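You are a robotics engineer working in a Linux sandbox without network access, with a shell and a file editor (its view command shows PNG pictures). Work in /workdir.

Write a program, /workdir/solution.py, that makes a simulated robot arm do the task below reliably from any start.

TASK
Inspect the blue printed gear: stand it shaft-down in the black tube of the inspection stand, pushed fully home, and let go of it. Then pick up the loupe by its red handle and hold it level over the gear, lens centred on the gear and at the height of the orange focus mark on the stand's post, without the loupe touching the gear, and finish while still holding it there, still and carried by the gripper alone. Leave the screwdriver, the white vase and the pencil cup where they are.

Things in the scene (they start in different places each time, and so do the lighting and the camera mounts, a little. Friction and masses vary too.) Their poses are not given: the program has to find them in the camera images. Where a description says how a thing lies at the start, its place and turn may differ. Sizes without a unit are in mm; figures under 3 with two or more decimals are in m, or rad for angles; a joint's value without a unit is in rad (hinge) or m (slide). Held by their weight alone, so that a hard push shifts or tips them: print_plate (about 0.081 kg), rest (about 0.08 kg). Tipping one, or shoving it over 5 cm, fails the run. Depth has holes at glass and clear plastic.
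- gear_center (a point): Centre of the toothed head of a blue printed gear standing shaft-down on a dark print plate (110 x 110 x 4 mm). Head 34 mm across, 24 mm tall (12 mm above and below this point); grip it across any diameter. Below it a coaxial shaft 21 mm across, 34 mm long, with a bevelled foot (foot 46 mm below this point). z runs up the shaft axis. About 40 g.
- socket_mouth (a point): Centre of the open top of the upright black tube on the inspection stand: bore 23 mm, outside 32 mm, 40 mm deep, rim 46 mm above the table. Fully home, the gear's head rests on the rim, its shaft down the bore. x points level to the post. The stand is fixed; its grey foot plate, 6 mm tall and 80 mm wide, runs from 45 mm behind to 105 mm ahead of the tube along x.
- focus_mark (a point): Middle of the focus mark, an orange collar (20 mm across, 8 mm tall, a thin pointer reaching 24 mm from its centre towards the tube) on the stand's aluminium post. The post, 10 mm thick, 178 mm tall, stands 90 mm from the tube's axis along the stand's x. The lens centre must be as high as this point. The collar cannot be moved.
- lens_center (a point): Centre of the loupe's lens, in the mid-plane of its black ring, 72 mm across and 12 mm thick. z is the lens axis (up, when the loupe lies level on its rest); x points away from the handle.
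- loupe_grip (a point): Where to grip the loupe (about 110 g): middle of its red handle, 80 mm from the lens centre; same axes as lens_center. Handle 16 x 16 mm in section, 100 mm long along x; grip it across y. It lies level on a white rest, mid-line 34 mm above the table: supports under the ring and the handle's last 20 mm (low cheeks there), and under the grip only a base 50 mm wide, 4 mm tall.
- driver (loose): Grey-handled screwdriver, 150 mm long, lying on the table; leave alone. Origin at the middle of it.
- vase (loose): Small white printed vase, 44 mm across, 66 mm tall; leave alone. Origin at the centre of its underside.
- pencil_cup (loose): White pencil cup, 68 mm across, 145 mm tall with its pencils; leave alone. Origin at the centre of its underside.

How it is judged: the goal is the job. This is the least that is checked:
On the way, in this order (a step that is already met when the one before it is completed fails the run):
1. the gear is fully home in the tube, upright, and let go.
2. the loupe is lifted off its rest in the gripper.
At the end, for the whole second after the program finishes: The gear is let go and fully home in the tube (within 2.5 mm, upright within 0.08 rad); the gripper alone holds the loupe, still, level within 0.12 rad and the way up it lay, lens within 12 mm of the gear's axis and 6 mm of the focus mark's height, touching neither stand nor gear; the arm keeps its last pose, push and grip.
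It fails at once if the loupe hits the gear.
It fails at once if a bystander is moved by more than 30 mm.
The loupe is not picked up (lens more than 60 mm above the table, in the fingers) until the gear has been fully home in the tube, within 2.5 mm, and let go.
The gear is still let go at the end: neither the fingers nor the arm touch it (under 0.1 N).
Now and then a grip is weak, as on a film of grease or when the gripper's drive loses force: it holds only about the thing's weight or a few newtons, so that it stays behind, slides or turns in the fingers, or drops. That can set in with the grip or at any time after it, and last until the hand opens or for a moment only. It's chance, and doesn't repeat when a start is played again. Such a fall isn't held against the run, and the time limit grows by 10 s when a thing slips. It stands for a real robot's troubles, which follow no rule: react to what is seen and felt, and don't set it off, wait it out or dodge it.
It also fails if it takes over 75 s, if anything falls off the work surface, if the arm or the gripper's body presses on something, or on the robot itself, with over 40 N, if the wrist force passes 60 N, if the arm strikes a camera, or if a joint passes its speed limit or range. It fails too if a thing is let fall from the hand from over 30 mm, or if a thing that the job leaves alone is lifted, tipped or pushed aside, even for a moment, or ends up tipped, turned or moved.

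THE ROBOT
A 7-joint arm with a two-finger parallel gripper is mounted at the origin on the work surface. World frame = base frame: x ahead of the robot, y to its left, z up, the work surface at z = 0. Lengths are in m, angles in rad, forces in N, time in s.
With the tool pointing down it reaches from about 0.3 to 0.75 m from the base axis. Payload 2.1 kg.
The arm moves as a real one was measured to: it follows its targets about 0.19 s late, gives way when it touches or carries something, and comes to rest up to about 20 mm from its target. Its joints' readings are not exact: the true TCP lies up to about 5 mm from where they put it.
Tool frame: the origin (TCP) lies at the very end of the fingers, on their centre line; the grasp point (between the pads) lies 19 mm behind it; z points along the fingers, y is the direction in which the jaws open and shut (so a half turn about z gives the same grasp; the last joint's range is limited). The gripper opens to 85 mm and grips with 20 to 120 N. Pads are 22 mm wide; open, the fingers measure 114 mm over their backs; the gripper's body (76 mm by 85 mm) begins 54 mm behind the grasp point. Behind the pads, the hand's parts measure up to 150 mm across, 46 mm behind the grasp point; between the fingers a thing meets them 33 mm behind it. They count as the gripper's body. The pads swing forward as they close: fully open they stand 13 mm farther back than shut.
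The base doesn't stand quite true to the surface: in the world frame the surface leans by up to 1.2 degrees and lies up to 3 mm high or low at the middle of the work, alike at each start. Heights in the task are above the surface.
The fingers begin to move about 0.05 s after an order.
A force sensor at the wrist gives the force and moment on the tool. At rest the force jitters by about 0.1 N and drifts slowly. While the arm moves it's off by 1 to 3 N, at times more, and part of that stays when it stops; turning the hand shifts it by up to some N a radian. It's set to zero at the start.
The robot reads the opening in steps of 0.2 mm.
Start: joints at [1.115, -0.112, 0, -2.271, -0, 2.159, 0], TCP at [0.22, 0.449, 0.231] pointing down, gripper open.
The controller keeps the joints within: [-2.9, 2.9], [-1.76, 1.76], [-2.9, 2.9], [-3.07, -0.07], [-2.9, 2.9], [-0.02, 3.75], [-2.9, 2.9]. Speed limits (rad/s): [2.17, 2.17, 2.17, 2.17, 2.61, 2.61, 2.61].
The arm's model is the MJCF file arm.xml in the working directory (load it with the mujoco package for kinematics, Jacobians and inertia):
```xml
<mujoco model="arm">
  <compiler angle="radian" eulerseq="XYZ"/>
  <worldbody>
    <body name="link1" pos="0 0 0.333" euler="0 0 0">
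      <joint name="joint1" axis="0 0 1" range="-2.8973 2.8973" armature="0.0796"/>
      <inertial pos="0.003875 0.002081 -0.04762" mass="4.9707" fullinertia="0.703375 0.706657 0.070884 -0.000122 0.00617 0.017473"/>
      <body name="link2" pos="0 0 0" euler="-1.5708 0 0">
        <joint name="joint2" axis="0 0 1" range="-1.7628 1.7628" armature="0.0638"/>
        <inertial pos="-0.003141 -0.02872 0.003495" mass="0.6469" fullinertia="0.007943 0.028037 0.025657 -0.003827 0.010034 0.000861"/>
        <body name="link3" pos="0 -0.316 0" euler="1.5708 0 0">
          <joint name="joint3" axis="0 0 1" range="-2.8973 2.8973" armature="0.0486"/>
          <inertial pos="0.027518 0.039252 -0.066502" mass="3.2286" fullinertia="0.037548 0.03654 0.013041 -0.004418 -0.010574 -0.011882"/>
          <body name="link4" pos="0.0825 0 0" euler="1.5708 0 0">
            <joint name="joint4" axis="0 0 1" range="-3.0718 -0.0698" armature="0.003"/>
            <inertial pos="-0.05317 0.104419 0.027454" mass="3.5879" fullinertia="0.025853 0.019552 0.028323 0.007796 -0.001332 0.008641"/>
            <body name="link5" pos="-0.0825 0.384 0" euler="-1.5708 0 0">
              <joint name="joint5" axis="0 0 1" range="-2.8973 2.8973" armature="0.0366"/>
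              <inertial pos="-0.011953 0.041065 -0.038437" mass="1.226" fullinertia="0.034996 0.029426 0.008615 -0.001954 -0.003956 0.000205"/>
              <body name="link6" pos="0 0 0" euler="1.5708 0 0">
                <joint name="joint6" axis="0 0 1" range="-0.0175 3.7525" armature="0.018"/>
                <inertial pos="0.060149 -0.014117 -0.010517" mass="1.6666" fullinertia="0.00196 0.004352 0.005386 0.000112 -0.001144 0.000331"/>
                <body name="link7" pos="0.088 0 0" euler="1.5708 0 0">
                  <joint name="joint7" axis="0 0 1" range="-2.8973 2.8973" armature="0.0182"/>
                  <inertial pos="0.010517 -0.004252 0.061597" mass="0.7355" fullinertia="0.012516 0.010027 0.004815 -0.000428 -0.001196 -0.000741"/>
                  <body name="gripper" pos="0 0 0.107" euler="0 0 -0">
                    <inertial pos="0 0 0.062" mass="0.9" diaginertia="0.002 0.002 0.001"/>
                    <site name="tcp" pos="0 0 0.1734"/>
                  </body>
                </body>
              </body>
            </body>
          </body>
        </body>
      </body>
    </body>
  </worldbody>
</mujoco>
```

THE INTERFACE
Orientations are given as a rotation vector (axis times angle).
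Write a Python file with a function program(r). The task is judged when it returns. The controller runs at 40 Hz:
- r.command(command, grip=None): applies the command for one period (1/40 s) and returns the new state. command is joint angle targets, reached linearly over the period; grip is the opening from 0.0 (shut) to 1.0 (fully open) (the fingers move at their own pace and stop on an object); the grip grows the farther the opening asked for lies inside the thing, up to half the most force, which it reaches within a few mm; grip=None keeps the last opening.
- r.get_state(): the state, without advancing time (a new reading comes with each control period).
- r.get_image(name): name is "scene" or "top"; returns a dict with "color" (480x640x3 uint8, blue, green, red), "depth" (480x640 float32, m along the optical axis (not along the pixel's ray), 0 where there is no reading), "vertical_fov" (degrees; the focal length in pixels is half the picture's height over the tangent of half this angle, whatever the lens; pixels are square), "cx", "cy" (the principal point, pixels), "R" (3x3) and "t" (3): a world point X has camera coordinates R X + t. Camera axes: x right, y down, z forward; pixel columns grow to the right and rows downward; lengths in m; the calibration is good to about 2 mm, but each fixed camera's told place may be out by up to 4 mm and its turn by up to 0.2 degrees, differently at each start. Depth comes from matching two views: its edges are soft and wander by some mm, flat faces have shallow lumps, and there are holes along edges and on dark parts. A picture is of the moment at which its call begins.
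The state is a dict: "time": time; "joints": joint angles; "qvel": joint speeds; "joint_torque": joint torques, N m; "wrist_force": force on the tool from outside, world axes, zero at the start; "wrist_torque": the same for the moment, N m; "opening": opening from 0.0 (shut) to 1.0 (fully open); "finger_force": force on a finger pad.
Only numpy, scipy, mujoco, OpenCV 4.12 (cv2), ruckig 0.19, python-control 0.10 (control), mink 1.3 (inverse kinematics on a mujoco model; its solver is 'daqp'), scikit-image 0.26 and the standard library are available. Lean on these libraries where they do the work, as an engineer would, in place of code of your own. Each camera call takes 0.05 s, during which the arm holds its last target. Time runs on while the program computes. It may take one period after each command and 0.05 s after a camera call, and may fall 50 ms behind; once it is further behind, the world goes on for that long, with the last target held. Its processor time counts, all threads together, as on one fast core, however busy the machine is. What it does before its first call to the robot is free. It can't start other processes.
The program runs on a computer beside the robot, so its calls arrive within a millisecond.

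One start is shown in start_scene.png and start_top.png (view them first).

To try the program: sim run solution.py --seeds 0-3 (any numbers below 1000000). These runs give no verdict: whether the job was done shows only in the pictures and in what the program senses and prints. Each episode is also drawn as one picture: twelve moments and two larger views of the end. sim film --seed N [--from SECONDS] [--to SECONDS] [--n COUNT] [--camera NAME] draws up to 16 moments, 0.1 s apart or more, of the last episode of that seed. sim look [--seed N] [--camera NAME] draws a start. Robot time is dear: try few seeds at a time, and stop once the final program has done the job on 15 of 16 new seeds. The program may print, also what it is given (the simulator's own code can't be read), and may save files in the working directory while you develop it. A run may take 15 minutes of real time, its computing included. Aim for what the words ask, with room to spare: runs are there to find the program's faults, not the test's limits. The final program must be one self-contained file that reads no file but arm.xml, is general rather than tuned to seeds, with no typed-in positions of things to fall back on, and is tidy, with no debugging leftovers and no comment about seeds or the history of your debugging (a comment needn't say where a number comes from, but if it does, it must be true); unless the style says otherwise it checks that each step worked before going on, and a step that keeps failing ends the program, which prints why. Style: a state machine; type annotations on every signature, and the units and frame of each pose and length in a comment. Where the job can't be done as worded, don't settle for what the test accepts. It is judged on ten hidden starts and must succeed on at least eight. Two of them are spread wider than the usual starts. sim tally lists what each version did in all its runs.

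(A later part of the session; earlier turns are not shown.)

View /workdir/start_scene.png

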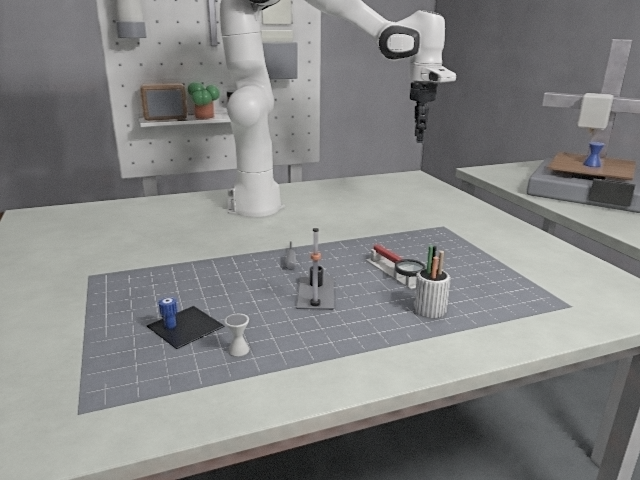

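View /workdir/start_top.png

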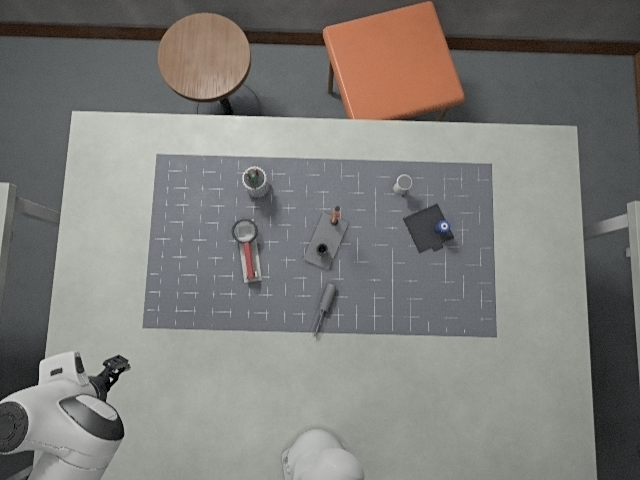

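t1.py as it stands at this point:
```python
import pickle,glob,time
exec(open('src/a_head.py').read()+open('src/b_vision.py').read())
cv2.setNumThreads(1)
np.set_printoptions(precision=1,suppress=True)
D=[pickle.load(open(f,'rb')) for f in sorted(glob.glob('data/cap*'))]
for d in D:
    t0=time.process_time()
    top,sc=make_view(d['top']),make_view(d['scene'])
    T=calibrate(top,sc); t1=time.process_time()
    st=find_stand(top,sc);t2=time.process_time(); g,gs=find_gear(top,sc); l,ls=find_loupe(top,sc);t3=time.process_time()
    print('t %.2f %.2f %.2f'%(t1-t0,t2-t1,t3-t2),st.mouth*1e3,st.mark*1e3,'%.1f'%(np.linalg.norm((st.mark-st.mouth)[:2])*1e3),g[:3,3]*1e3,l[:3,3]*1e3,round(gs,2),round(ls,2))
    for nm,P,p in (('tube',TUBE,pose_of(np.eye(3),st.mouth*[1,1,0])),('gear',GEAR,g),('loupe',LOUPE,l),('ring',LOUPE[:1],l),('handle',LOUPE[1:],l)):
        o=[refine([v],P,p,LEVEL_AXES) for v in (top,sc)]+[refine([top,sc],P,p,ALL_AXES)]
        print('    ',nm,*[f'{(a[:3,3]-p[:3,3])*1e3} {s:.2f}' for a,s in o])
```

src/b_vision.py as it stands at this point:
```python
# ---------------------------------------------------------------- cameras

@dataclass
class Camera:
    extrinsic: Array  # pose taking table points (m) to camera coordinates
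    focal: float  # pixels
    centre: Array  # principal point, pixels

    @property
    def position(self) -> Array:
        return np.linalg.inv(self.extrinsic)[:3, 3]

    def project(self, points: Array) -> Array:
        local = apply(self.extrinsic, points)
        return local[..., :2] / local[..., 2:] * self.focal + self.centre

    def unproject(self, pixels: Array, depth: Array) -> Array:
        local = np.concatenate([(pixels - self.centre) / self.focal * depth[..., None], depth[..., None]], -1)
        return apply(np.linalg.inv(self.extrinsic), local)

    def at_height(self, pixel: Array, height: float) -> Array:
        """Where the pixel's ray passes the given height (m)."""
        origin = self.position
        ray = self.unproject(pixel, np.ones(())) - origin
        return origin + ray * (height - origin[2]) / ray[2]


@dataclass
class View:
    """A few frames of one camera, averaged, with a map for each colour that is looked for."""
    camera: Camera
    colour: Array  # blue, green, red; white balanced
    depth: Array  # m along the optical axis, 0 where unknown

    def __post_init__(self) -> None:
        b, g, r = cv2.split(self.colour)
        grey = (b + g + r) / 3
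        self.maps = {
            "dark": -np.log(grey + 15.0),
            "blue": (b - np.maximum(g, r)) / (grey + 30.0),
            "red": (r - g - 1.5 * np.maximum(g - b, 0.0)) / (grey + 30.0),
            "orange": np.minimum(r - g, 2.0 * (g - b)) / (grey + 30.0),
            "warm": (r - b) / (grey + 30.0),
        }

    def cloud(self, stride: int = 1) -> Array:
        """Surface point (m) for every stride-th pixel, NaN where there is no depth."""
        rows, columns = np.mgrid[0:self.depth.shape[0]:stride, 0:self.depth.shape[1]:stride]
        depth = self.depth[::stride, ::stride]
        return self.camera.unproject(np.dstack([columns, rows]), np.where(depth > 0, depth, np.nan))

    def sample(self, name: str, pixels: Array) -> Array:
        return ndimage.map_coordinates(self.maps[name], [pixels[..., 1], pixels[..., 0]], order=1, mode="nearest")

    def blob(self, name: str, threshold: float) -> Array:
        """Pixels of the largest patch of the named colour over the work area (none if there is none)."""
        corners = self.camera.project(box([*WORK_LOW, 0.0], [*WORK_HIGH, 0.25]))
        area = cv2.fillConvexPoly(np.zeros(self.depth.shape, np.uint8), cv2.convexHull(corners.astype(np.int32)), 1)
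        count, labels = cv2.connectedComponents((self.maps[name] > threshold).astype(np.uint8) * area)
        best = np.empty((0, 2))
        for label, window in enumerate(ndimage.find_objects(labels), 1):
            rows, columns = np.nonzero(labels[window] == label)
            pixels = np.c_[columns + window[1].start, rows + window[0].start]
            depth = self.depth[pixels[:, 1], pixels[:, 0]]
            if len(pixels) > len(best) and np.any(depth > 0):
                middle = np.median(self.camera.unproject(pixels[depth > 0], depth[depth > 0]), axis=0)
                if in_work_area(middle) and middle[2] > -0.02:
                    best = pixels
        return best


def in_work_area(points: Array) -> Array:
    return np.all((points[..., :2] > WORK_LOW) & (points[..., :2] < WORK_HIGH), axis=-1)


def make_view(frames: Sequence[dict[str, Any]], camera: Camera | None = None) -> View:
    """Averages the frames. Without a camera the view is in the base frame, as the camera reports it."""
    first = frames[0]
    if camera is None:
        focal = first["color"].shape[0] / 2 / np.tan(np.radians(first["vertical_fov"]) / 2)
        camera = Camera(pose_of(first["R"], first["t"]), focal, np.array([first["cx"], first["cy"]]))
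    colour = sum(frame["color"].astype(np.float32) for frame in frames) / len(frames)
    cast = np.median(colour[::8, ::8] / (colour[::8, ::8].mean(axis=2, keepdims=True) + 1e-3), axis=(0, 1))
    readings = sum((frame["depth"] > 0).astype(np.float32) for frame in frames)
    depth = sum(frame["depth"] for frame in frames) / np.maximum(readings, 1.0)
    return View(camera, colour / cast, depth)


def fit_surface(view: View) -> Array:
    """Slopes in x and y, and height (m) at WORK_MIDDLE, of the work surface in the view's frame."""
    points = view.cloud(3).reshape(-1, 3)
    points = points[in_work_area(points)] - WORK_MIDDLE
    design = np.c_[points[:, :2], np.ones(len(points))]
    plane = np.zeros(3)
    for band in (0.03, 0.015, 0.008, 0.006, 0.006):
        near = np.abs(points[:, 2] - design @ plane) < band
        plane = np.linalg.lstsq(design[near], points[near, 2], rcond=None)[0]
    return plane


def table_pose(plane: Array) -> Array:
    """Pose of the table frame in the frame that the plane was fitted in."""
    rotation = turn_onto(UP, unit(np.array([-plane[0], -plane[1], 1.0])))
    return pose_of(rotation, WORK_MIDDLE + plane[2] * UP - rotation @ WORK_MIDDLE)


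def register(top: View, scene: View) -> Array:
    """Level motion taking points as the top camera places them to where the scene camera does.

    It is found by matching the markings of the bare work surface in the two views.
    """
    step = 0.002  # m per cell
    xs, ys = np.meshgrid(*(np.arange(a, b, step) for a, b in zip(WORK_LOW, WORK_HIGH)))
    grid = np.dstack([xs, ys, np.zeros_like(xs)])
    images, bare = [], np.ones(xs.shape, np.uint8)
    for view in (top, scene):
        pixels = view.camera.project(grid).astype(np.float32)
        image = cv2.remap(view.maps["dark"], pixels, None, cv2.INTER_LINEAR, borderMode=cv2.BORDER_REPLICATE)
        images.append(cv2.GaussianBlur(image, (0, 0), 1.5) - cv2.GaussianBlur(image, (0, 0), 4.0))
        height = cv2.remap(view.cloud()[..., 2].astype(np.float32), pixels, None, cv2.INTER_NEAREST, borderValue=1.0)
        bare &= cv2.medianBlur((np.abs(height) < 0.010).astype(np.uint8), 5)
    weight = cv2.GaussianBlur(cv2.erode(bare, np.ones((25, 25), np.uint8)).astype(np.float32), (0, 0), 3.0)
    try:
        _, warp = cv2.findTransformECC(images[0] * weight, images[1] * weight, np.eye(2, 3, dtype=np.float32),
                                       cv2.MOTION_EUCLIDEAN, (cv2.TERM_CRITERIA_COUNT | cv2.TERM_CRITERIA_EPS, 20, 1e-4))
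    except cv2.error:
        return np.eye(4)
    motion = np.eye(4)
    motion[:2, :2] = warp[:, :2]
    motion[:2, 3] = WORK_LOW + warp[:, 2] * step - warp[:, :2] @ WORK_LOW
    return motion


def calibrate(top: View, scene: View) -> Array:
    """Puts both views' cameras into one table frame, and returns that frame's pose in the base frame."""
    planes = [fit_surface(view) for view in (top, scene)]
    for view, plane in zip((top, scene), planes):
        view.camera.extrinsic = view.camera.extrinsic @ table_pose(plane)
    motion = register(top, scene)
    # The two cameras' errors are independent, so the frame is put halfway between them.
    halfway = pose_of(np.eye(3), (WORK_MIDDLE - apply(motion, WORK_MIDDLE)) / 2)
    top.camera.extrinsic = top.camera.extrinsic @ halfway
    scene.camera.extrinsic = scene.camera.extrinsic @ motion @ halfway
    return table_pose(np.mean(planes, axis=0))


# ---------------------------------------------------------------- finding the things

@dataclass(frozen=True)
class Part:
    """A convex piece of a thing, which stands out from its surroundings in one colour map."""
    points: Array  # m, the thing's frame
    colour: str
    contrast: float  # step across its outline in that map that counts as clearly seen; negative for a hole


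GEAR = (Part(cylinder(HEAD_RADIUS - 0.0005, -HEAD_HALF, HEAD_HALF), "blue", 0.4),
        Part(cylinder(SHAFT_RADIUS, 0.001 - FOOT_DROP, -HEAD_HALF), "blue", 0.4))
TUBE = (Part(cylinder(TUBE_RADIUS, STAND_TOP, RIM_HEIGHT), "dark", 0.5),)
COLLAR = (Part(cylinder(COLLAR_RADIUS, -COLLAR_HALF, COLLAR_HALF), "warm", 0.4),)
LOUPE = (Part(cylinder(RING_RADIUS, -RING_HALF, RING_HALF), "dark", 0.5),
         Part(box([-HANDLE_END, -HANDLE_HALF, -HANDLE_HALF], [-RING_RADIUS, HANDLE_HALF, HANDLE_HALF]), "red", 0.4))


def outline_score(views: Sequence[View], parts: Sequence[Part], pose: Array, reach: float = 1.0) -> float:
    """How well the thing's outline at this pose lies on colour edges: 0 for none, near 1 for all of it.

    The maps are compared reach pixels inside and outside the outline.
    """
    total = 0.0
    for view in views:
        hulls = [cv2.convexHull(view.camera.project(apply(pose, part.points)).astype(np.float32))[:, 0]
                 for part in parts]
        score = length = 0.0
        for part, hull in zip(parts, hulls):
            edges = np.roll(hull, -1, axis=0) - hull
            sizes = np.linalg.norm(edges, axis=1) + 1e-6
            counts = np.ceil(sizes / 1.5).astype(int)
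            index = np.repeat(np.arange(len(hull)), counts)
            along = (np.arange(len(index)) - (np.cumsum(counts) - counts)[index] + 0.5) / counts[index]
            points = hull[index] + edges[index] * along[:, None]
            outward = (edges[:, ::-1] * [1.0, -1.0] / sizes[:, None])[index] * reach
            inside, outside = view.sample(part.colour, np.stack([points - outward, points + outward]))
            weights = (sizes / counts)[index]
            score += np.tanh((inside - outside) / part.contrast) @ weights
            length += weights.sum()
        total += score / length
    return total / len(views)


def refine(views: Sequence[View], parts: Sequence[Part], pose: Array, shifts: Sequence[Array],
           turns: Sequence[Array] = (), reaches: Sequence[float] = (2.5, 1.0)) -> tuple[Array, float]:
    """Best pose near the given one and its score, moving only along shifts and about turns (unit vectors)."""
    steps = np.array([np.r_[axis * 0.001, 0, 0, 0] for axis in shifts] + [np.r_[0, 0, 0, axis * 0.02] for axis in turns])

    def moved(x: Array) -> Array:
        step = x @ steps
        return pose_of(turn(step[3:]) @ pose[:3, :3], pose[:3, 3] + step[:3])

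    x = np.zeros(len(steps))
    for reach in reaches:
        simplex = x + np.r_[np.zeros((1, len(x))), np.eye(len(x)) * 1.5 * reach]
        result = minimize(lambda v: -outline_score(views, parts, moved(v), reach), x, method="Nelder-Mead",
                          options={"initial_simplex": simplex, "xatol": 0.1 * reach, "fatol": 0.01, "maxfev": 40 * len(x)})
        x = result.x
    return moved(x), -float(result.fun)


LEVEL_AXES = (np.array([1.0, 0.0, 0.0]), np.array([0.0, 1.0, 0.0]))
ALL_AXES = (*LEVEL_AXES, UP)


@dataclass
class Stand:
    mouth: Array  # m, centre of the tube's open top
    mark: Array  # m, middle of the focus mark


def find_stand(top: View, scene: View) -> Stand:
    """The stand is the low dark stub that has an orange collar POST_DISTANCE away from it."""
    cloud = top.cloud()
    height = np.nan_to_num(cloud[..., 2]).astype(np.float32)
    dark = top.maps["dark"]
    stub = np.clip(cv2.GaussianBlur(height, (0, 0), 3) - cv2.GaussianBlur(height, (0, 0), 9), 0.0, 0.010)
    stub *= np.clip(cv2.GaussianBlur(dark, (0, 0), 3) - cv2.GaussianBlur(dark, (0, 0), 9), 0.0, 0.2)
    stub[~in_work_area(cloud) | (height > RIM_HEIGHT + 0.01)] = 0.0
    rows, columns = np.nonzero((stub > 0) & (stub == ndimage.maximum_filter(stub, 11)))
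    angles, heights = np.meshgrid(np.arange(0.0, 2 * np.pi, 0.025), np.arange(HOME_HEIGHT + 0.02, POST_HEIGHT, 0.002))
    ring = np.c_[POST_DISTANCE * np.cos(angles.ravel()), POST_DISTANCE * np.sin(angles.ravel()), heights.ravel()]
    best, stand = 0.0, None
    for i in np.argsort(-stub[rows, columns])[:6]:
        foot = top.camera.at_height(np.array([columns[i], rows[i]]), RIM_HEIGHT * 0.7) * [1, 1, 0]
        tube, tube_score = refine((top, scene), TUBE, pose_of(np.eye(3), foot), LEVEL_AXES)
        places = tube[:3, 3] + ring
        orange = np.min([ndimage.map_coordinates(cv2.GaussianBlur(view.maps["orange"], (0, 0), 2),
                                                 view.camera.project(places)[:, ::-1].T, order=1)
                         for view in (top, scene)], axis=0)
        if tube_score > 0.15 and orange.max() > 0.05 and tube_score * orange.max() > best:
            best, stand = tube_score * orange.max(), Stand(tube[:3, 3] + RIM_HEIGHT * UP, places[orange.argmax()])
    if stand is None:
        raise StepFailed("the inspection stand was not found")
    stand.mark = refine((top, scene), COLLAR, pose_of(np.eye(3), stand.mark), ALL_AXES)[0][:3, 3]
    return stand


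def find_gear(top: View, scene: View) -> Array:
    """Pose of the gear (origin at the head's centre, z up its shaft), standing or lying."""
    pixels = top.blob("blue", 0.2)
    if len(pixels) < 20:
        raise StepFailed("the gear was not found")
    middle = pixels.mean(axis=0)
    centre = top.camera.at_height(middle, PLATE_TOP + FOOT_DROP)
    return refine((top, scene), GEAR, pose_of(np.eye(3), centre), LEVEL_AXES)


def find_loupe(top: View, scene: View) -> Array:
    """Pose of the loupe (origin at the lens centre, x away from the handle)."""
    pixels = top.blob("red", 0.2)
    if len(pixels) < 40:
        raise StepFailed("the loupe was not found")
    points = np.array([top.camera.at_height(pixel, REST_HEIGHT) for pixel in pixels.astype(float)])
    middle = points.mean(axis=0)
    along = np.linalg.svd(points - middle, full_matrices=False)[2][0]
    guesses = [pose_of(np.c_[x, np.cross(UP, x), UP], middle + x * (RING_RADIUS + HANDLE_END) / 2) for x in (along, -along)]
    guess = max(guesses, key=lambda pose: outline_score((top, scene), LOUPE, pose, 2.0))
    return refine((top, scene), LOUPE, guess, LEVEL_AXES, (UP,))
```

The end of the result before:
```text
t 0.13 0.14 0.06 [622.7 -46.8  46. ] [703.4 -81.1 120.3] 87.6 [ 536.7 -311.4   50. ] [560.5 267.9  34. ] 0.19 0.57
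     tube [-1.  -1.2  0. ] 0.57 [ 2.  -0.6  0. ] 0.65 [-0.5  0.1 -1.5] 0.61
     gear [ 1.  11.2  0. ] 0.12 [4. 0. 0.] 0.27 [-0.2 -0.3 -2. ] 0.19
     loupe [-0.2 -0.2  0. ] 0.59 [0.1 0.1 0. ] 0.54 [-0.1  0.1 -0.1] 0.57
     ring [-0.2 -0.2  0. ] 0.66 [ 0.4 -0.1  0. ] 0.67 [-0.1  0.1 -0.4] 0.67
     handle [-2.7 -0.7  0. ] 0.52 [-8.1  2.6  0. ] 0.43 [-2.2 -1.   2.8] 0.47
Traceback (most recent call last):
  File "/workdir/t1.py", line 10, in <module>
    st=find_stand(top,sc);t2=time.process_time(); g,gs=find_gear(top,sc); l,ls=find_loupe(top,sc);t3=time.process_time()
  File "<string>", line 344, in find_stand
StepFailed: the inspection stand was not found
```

```bash
cd /workdir; cat > t2.py <<'E'
import pickle,glob,time
exec(open('src/a_head.py').read()+open('src/b_vision.py').read())
D=[pickle.load(open(f,'rb')) for f in sorted(glob.glob('data/cap*'))]
rows=[]
for i in (0,1,7):
    d=D[i];top,sc=make_view(d['top']),make_view(d['scene']);calibrate(top,sc)
    for v,sl in((top,np.s_[150:330,170:500]),(sc,np.s_[190:370,140:470])):
        rows.append(np.hstack([np.clip(v.maps[k][sl]*300+60,0,255) for k in ('blue','red','orange')]))
cv2.imwrite('a.png',cv2.resize(np.vstack(rows),None,fx=1.7,fy=1.7,interpolation=cv2.INTER_NEAREST))
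top=make_view(D[0]['top'])
np.set_printoptions(precision=2,suppress=True,linewidth=200)
print(top.maps['blue'][248:268,423:444]); print(top.maps['orange'][184:206,348:362])
E
python3 t2.py
```

View /workdir/a.png

```text
[[0.04 0.04 0.04 0.04 0.04 0.04 0.04 0.04 0.05 0.05 0.05 0.05 0.05 0.05 0.04 0.04 0.04 0.04 0.04 0.04 0.04]
 [0.04 0.03 0.04 0.04 0.04 0.05 0.05 0.06 0.07 0.08 0.07 0.08 0.07 0.07 0.06 0.05 0.05 0.04 0.04 0.04 0.04]
 [0.04 0.04 0.03 0.04 0.05 0.07 0.07 0.09 0.11 0.12 0.14 0.13 0.13 0.11 0.1  0.09 0.06 0.05 0.04 0.04 0.04]
 [0.03 0.04 0.04 0.05 0.07 0.09 0.12 0.16 0.18 0.22 0.22 0.21 0.2  0.18 0.15 0.12 0.09 0.07 0.05 0.04 0.05]
 [0.04 0.04 0.06 0.08 0.1  0.15 0.21 0.28 0.25 0.27 0.22 0.23 0.19 0.22 0.23 0.17 0.13 0.09 0.07 0.05 0.04]
 [0.03 0.05 0.07 0.11 0.17 0.24 0.24 0.26 0.27 0.28 0.23 0.24 0.2  0.24 0.26 0.21 0.19 0.14 0.08 0.06 0.05]
 [0.05 0.06 0.09 0.14 0.23 0.25 0.26 0.26 0.28 0.28 0.26 0.21 0.2  0.23 0.24 0.24 0.23 0.18 0.11 0.07 0.05]
 [0.06 0.07 0.11 0.19 0.22 0.27 0.3  0.29 0.29 0.2  0.13 0.11 0.11 0.14 0.22 0.25 0.23 0.22 0.15 0.1  0.05]
 [0.07 0.09 0.14 0.19 0.21 0.29 0.29 0.29 0.23 0.12 0.08 0.07 0.07 0.08 0.14 0.23 0.25 0.25 0.18 0.11 0.07]
 [0.07 0.11 0.18 0.23 0.27 0.34 0.28 0.29 0.18 0.09 0.07 0.08 0.07 0.06 0.1  0.2  0.26 0.24 0.19 0.12 0.08]
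 [0.08 0.13 0.22 0.24 0.29 0.32 0.27 0.3  0.18 0.08 0.07 0.15 0.22 0.06 0.09 0.2  0.25 0.25 0.21 0.12 0.08]
 [0.09 0.14 0.24 0.2  0.27 0.32 0.32 0.31 0.23 0.09 0.07 0.07 0.08 0.07 0.1  0.21 0.24 0.26 0.22 0.13 0.08]
 [0.09 0.15 0.23 0.2  0.27 0.34 0.34 0.34 0.3  0.14 0.09 0.08 0.08 0.09 0.15 0.23 0.26 0.22 0.21 0.12 0.08]
 [0.09 0.14 0.21 0.22 0.23 0.3  0.33 0.38 0.3  0.26 0.16 0.13 0.13 0.16 0.23 0.25 0.26 0.24 0.18 0.12 0.07]
 [0.09 0.12 0.18 0.21 0.21 0.27 0.33 0.36 0.32 0.3  0.29 0.27 0.26 0.26 0.25 0.29 0.25 0.23 0.14 0.09 0.05]
 [0.08 0.09 0.14 0.2  0.22 0.24 0.27 0.32 0.36 0.34 0.29 0.27 0.22 0.27 0.25 0.28 0.23 0.16 0.1  0.07 0.05]
 [0.07 0.08 0.11 0.16 0.21 0.24 0.25 0.25 0.29 0.28 0.26 0.28 0.21 0.27 0.23 0.2  0.17 0.12 0.08 0.06 0.05]
 [0.07 0.07 0.08 0.1  0.14 0.17 0.2  0.2  0.22 0.23 0.23 0.21 0.22 0.2  0.16 0.13 0.11 0.08 0.05 0.05 0.04]
 [0.06 0.06 0.06 0.07 0.09 0.11 0.13 0.14 0.16 0.17 0.15 0.14 0.14 0.11 0.1  0.07 0.07 0.05 0.05 0.04 0.04]
 [0.06 0.06 0.06 0.06 0.08 0.08 0.08 0.08 0.1  0.1  0.1  0.08 0.07 0.07 0.06 0.05 0.04 0.04 0.04 0.04 0.04]]
[[-0.05 -0.04 -0.04 -0.04 -0.03 -0.03 -0.02 -0.03 -0.03 -0.03 -0.03 -0.02 -0.03 -0.04]
 [-0.04 -0.04 -0.04 -0.03 -0.03 -0.02 -0.01 -0.04 -0.04 -0.05 -0.06 -0.03 -0.03 -0.03]
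 [-0.04 -0.03 -0.03 -0.02 -0.01  0.    0.01 -0.01 -0.01 -0.03 -0.04 -0.03 -0.02 -0.03]
 [-0.04 -0.03 -0.02  0.    0.02  0.04  0.04  0.03  0.02  0.   -0.03 -0.03 -0.02 -0.03]
 [-0.04 -0.02 -0.    0.04  0.06  0.08  0.09  0.08  0.06  0.03  0.   -0.01 -0.03 -0.03]
 [-0.03  0.    0.03  0.08  0.12  0.13  0.13  0.11  0.08  0.05  0.02 -0.   -0.02 -0.04]
 [-0.02  0.01  0.06  0.12  0.16  0.18  0.17  0.15  0.13  0.08  0.04  0.01 -0.02 -0.03]
 [-0.02  0.02  0.08  0.13  0.19  0.22  0.23  0.2   0.16  0.13  0.06  0.02 -0.01 -0.03]
 [-0.02  0.02  0.09  0.13  0.21  0.27  0.27  0.25  0.2   0.17  0.09  0.03 -0.   -0.03]
 [-0.01  0.04  0.09  0.15  0.21  0.27  0.27  0.25  0.2   0.16  0.09  0.03 -0.01 -0.03]
 [ 0.    0.04  0.1   0.17  0.22  0.25  0.24  0.22  0.19  0.14  0.07  0.02 -0.01 -0.03]
 [ 0.01  0.04  0.1   0.18  0.21  0.23  0.24  0.19  0.15  0.09  0.04  0.   -0.02 -0.04]
 [ 0.02  0.05  0.11  0.18  0.18  0.21  0.24  0.15  0.1   0.05  0.01 -0.01 -0.03 -0.04]
 [ 0.02  0.07  0.14  0.15  0.16  0.21  0.17  0.11  0.06  0.02 -0.01 -0.03 -0.03 -0.04]
 [ 0.03  0.09  0.13  0.12  0.14  0.18  0.11  0.06  0.02 -0.01 -0.02 -0.04 -0.03 -0.04]
 [ 0.04  0.09  0.11  0.1   0.13  0.15  0.09  0.04  0.01 -0.01 -0.02 -0.03 -0.03 -0.04]
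 [ 0.04  0.08  0.08  0.09  0.11  0.1   0.06  0.02  0.   -0.01 -0.02 -0.03 -0.03 -0.03]
 [ 0.02  0.05  0.07  0.07  0.08  0.06  0.02  0.01 -0.   -0.01 -0.02 -0.02 -0.04 -0.02]
 [ 0.01  0.02  0.02  0.04  0.04  0.04  0.   -0.01 -0.01 -0.01 -0.01 -0.01 -0.02 -0.02]
 [-0.   -0.    0.    0.01  0.   -0.01 -0.   -0.01 -0.01 -0.01 -0.01 -0.01 -0.01 -0.01]
 [-0.01 -0.01 -0.01 -0.   -0.   -0.   -0.01 -0.01 -0.01 -0.01 -0.   -0.01 -0.01 -0.01]
 [-0.01 -0.01 -0.01 -0.01 -0.01 -0.01 -0.01 -0.01 -0.01 -0.01 -0.01 -0.01 -0.01 -0.01]]
[ WARN:0@0.712] global loadsave.cpp:1063 imwrite_ Unsupported depth image for selected encoder is fallbacked to CV_8U.
```

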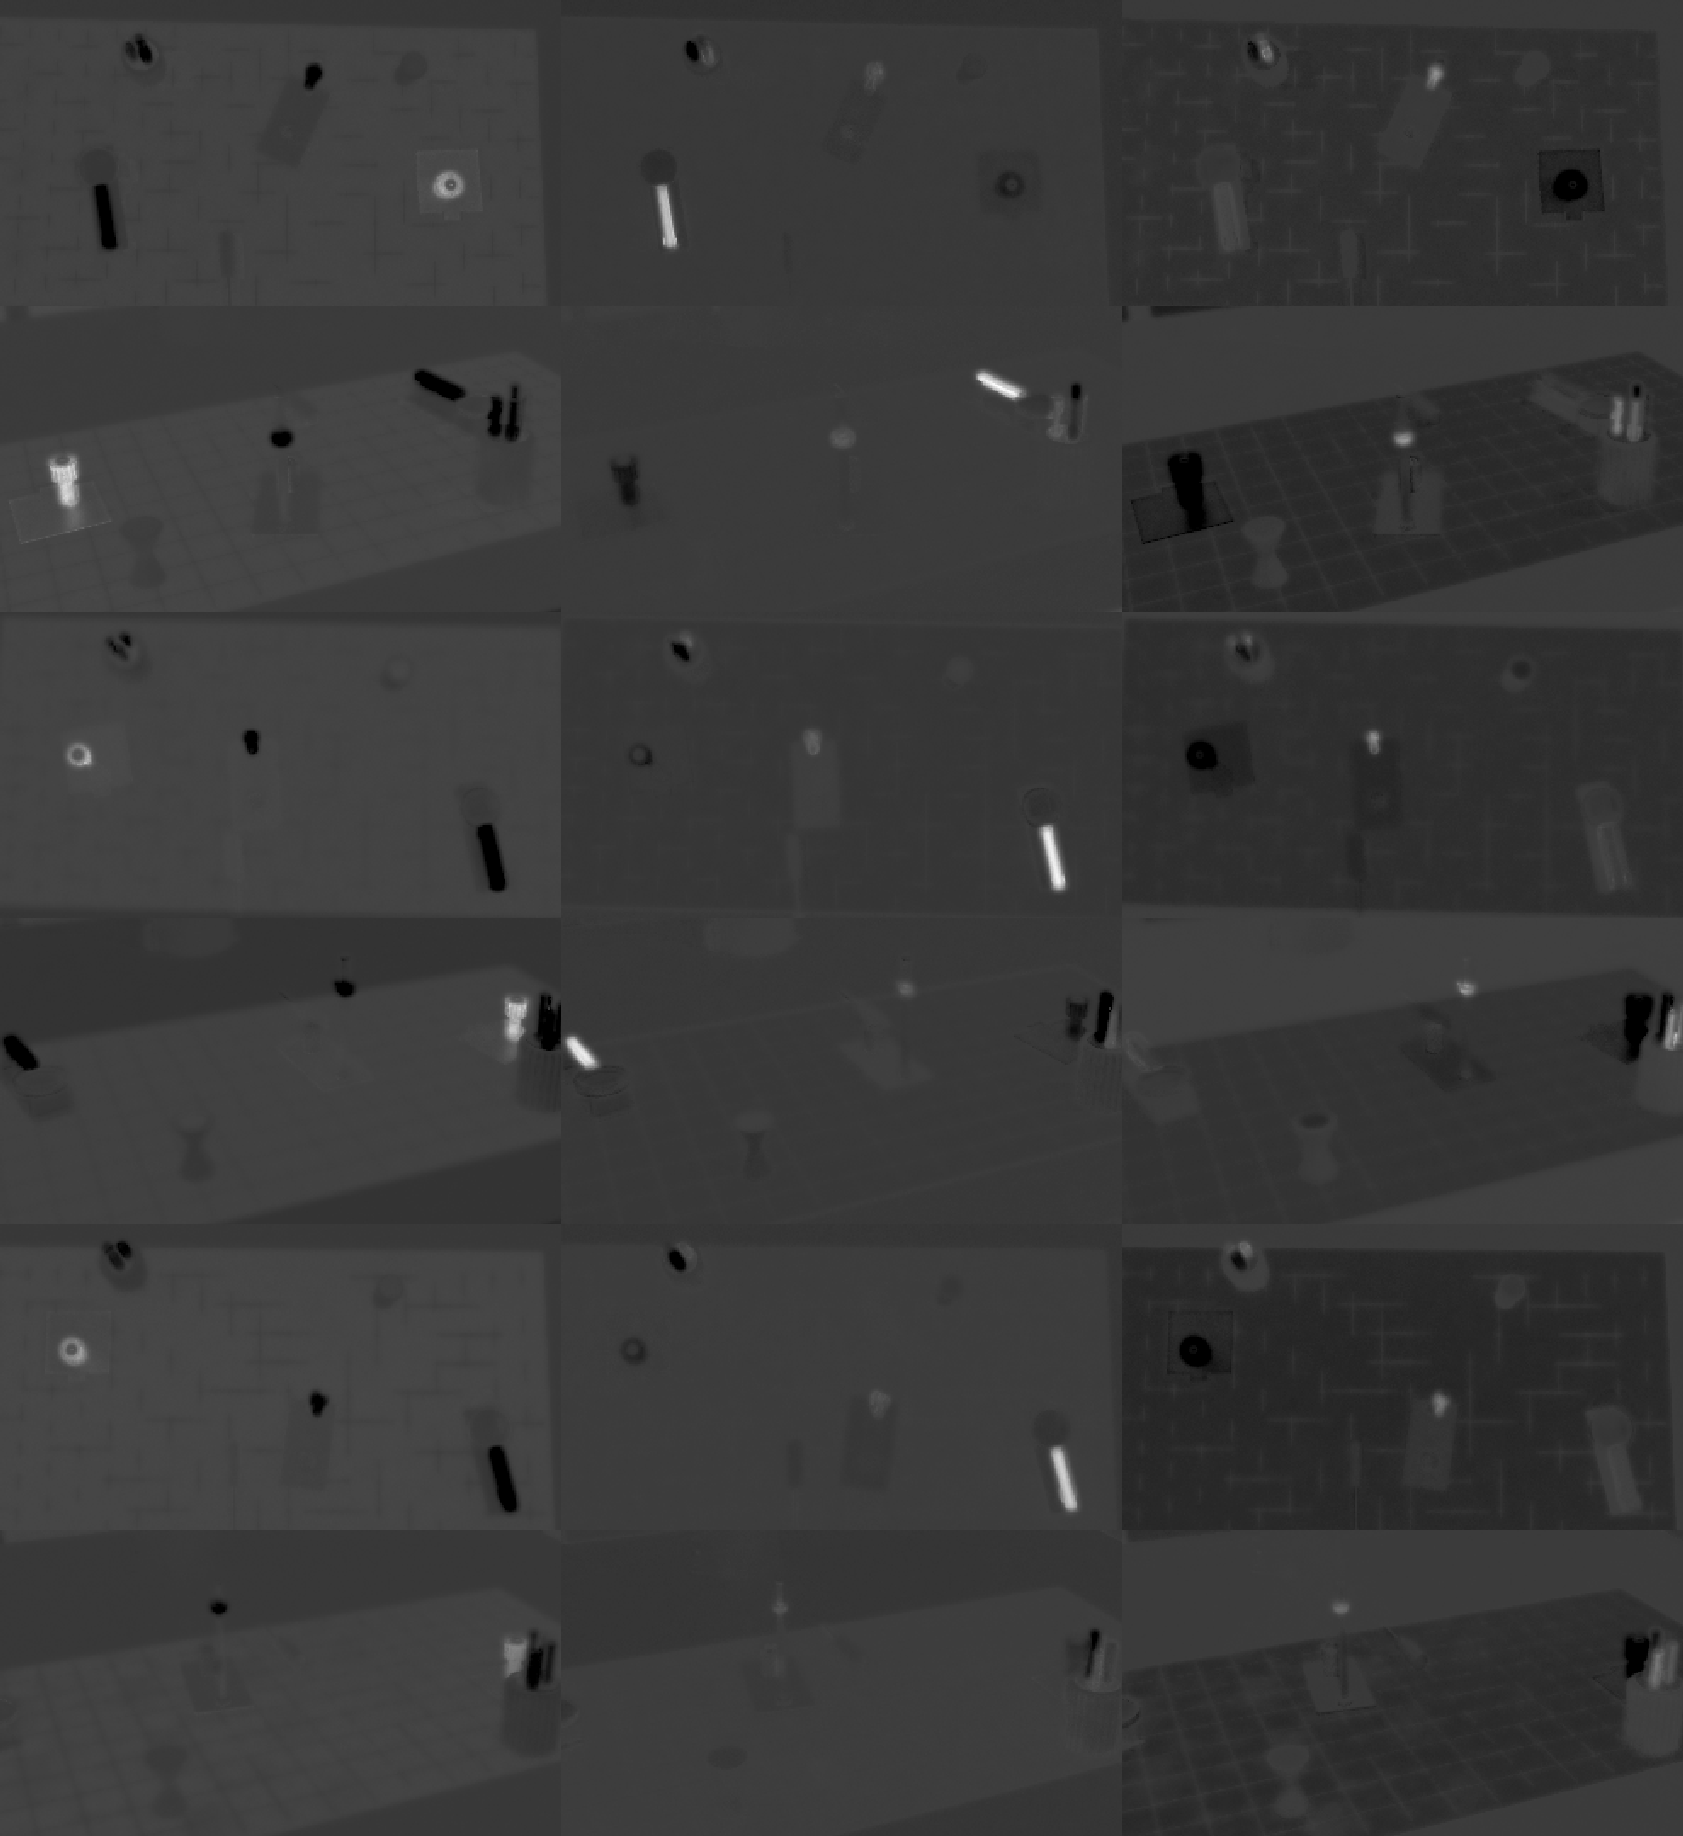

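```bash
cd /workdir; python3 - <<'E'
s=open('src/b_vision.py').read()
a=s.index('        self.maps = {');b=s.index('    def cloud')
s=s[:a]+'''        level = float(np.median(grey[::8, ::8]))
        self.maps = {
            "dark": -np.log(grey + 15.0),
            "blue": (b - np.maximum(g, r)) / level,
            "red": (r - g - 1.5 * np.maximum(g - b, 0.0)) / level,
            "orange": np.minimum(r - g, 2.0 * (g - b)) / level,
            "warm": (r - b) / level,
        }

'''+s[b:]
s=s.replace('''"blue", 0.4),
        Part(cylinder(SHAFT_RADIUS, 0.001 - FOOT_DROP, -HEAD_HALF), "blue", 0.4))''','''"blue", 0.25),
        Part(cylinder(SHAFT_RADIUS, 0.001 - FOOT_DROP, -HEAD_HALF), "blue", 0.25),
        Part(cylinder(0.009, HEAD_HALF, HEAD_HALF), "dark", -0.6))''')
s=s.replace('orange.max() > 0.05','orange.max() > 0.02').replace('"blue", 0.2)','"blue", 0.12)').replace('"red", 0.2)','"red", 0.25)').replace('"warm", 0.4','"warm", 0.3')
open('src/b_vision.py','w').write(s)
s=open('t1.py').read()
s=s.replace("('loupe',LOUPE,l),('ring',LOUPE[:1],l),('handle',LOUPE[1:],l)","('blue',GEAR[:2],g),('dot',GEAR[2:],g),('ring',LOUPE[:1],l)")
s+='''    print('    ',[(round(float(v.maps[k][150:350,130:500].max()),2)) for v in (top,sc) for k in ('blue','red','orange')])
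    tiles=[]
    for v in (top,sc):
        for P,p in ((TUBE,pose_of(np.eye(3),st.mouth*[1,1,0])),(COLLAR,pose_of(np.eye(3),st.mark)),(GEAR,g),(LOUPE,l)):
            c=v.camera.project(apply(p,np.vstack([q.points for q in P]))); c=(c.min(0)+c.max(0))/2; w=36 if P is LOUPE else 18; k=108//w
            o=(c-w).astype(int); im=cv2.resize(v.colour[o[1]:o[1]+2*w,o[0]:o[0]+2*w],None,fx=k,fy=k,interpolation=cv2.INTER_CUBIC).clip(0,255).astype('u1')
            for q in P: cv2.polylines(im,[cv2.convexHull((((v.camera.project(apply(p,q.points))-o+.5)*k-.5)*16).astype('i4'))],True,(0,255,0),1,cv2.LINE_AA,4)
            tiles.append(im)
    rows=globals().get('rows',[])+[np.hstack(tiles)]
cv2.imwrite('a.png',np.vstack(rows))
'''
open('t1.py','w').write(s)
E
OMP_NUM_THREADS=1 python3 t1.py
```

View /workdir/a.png

```text
t 0.12 0.14 0.05 [622.7 -46.8  46. ] [703.5 -80.3 120.6] 87.5 [ 538.6 -310.9   50. ] [560.5 267.7  34. ] 0.37 0.56
     tube [-1.  -1.2  0. ] 0.57 [ 2.  -0.6  0. ] 0.66 [-0.5  0.1 -1.5] 0.61
     gear [0.3 0.1 0. ] 0.40 [-1.1  0.1  0. ] 0.34 [0.2 0.1 0.6] 0.37
     blue [0.6 0.3 0. ] 0.30 [-2.7  0.3  0. ] 0.30 [0.4 0.4 1.4] 0.30
     dot [5.3 9.4 0. ] 0.44 [-0.7  0.   0. ] 0.53 [ 9.6 -0.4  5.2] 0.47
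     ring [-0.1 -0.1  0. ] 0.66 [0.4 0.  0. ] 0.67 [-0.1  0.2 -0.5] 0.67
     [0.35, 0.56, 0.34, 0.38, 0.52, 0.31]
Traceback (most recent call last):
  File "/workdir/t1.py", line 10, in <module>
    st=find_stand(top,sc);t2=time.process_time(); g,gs=find_gear(top,sc); l,ls=find_loupe(top,sc);t3=time.process_time()
  File "<string>", line 346, in find_stand
StepFailed: the inspection stand was not found
```

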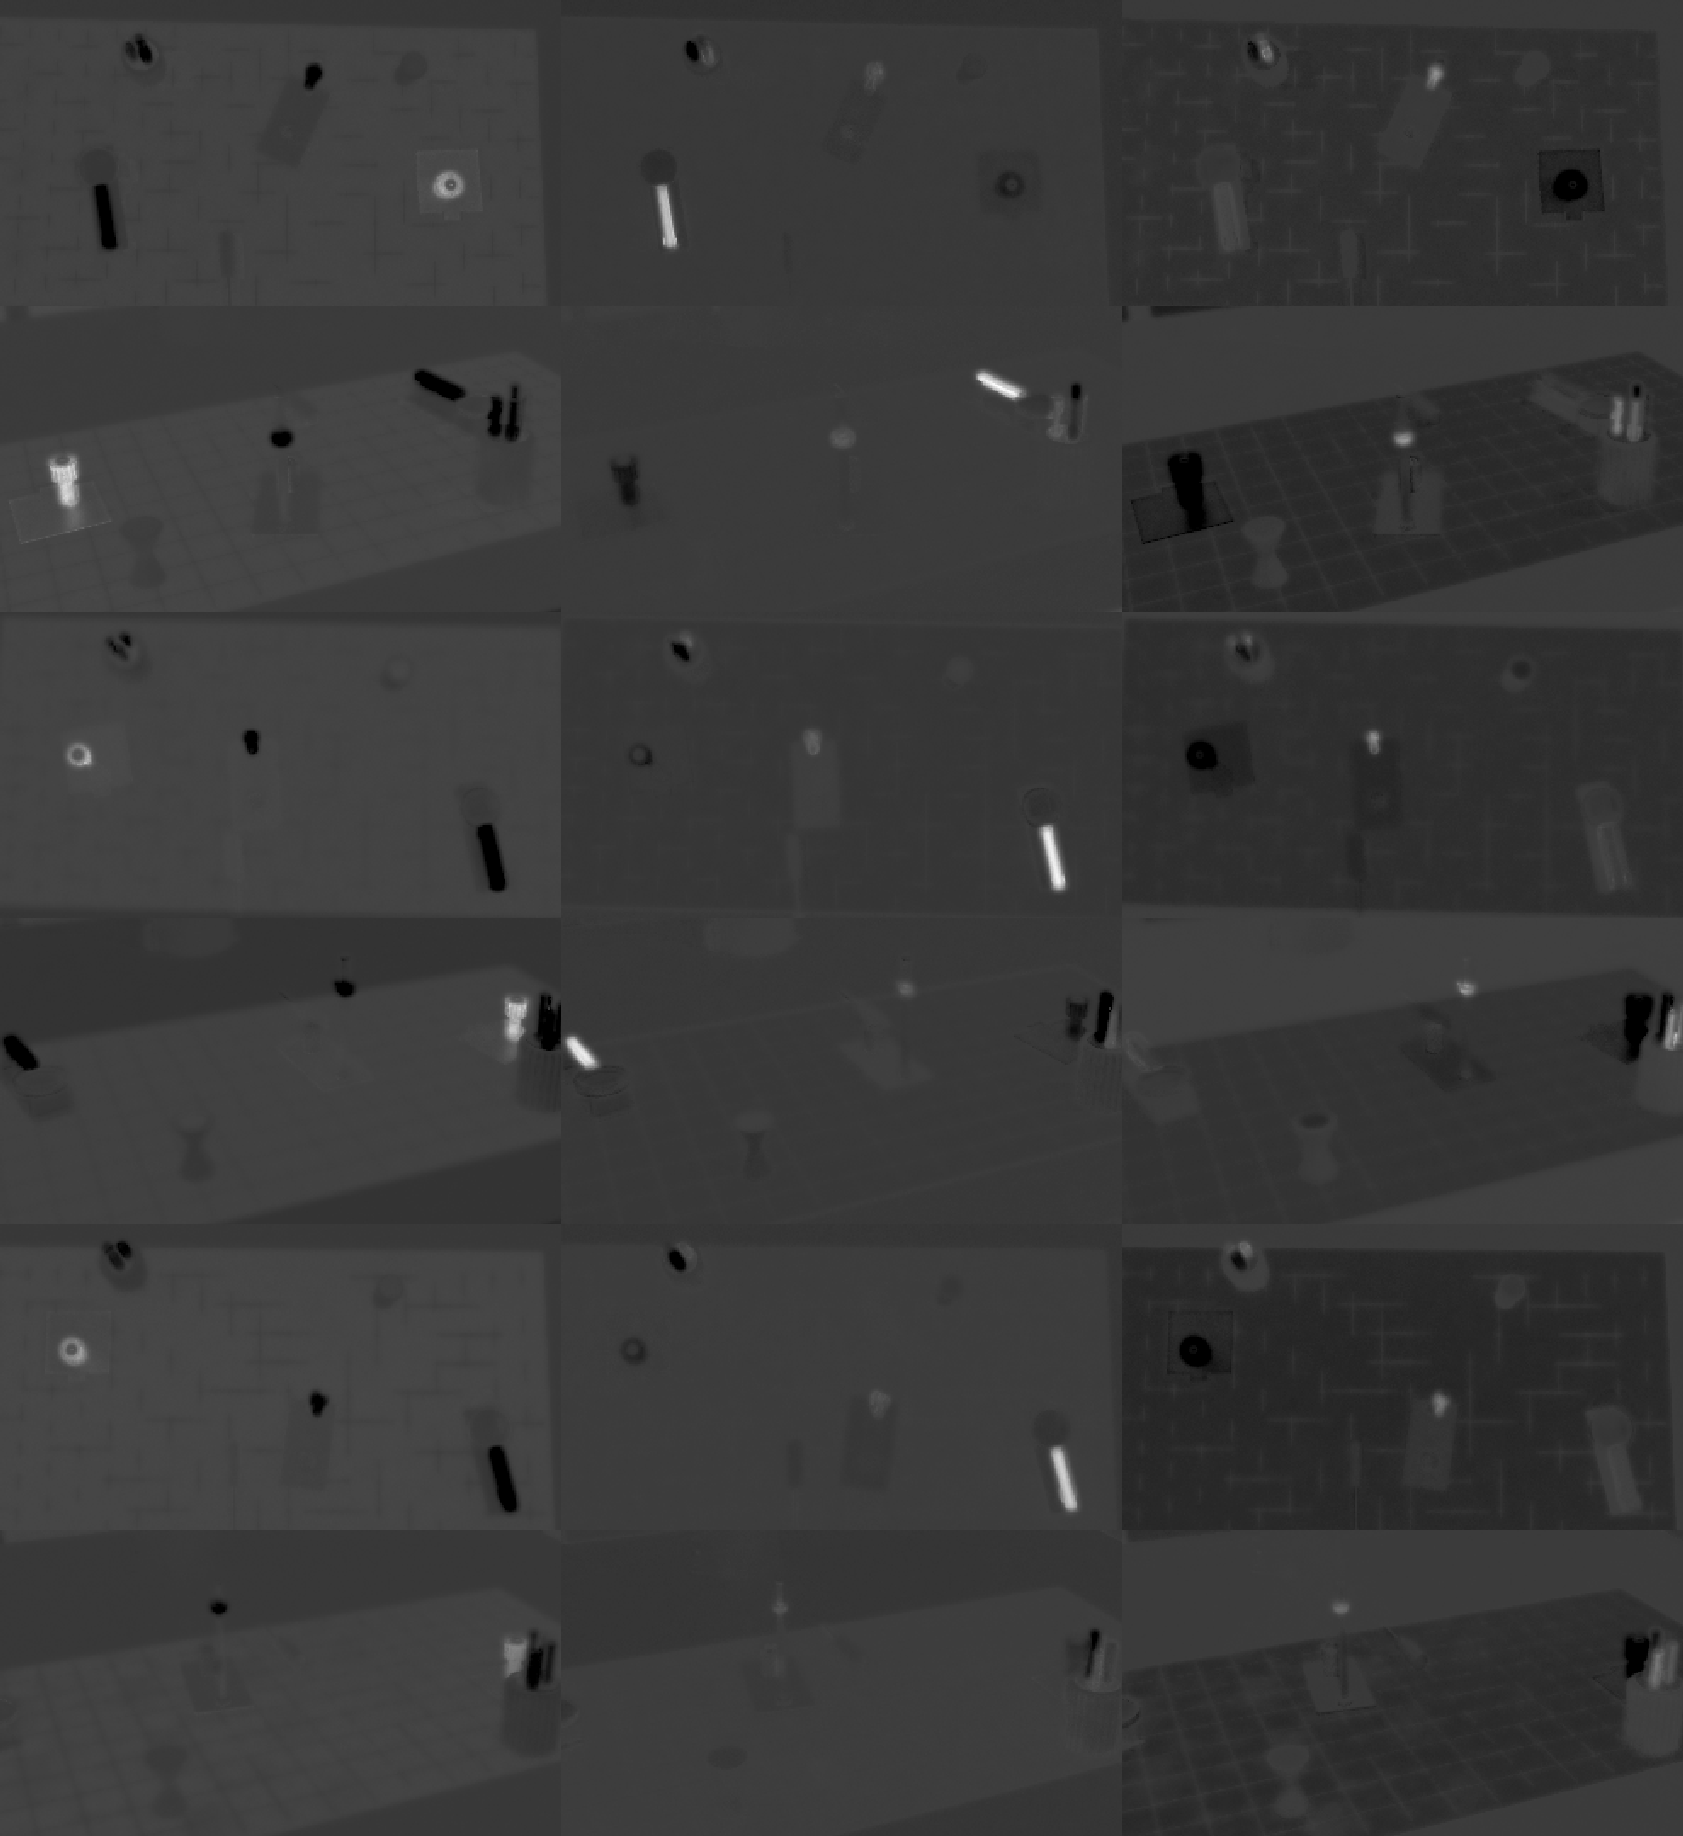

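```bash
cd /workdir; python3 - <<'E'
s=open('src/b_vision.py').read()
s=s.replace('''def in_work_area(''','''def spots(image: Array, size: float) -> Array:
    """By how much spots of about this size (pixels) exceed their surroundings."""
    return cv2.GaussianBlur(image, (0, 0), size) - cv2.GaussianBlur(image, (0, 0), 3 * size)


def in_work_area(''',1)
s=s.replace("images.append(cv2.GaussianBlur(image, (0, 0), 1.5) - cv2.GaussianBlur(image, (0, 0), 4.0))","images.append(spots(image, 1.5))")
a=s.index('    dark = top.maps["dark"]');b=s.index('    stub[~in')
s=s[:a]+'''    stub = np.clip(spots(height, 3.0), 0.0, 0.010) * np.clip(spots(top.maps["dark"], 3.0), 0.0, 0.2)
'''+s[b:]
s=s.replace('''    best, stand = 0.0, None
''','''    oranges = [spots(view.maps["orange"], 2.0) for view in (top, scene)]
    best, stand = 0.0, None
''')
a=s.index('        orange = np.min([nd');b=s.index('        if tube_score >')
s=s[:a]+'''        orange = np.min([ndimage.map_coordinates(image, view.camera.project(places)[:, ::-1].T, order=1)
                         for view, image in zip((top, scene), oranges)], axis=0)
        print(tube[:3,3]*1e3,tube_score,orange.max())#DBG
'''+s[b:]
open('src/b_vision.py','w').write(s)
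E
OMP_NUM_THREADS=1 python3 t1.py
```

```text
[622.7 -46.8   0. ] 0.5978143924912365 0.17946187
[622.9 -46.9   0. ] 0.5978348996428655 0.17802747
[626.1 -33.4   0. ] 0.2912565668766762 0.1877347
[622.9 -46.9   0. ] 0.5978368884162942 0.17808193
[703.7 -75.3   0. ] 0.21757403526592994 0.011621695
[622.9 -46.8   0. ] 0.5978264641776971 0.1784579
t 0.13 0.14 0.06 [622.7 -46.8  46. ] [703.5 -80.4 120.6] 87.5 [ 538.7 -310.9   50. ] [560.5 267.7  34. ] 0.37 0.56
     tube [-1.  -1.2  0. ] 0.57 [ 1.9 -0.6  0. ] 0.65 [-0.5  0.1 -1.4] 0.61
     gear [0.3 0.1 0. ] 0.40 [-1.   0.1  0. ] 0.34 [0.2 0.2 0.6] 0.37
     blue [0.6 0.3 0. ] 0.30 [-2.6  0.3  0. ] 0.30 [0.3 0.4 1.5] 0.30
     dot [5.3 9.4 0. ] 0.44 [-0.7  0.1  0. ] 0.53 [ 9.5 -0.5  5.2] 0.47
     ring [-0.2  0.   0. ] 0.66 [0.4 0.1 0. ] 0.67 [-0.1  0.3 -0.4] 0.67
     [0.35, 0.56, 0.34, 0.38, 0.52, 0.31]
[601.6  46.2   0. ] 0.2070516463743185 0.0118928375
[556.8 313.2   0. ] 0.22470817538784857 0.008692744
[556.8 313.2   0. ] 0.22470935104932202 0.008698603
[556.6 313.2   0. ] 0.22471568582555984 0.008728164
[556.7 313.2   0. ] 0.22471188147830656 0.008703598
[556.7 313.2   0. ] 0.22471216994404533 0.008713598
Traceback (most recent call last):
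  File "/workdir/t1.py", line 10, in <module>
    st=find_stand(top,sc);t2=time.process_time(); g,gs=find_gear(top,sc); l,ls=find_loupe(top,sc);t3=time.process_time()
  File "<string>", line 350, in find_stand
StepFailed: the inspection stand was not found
```

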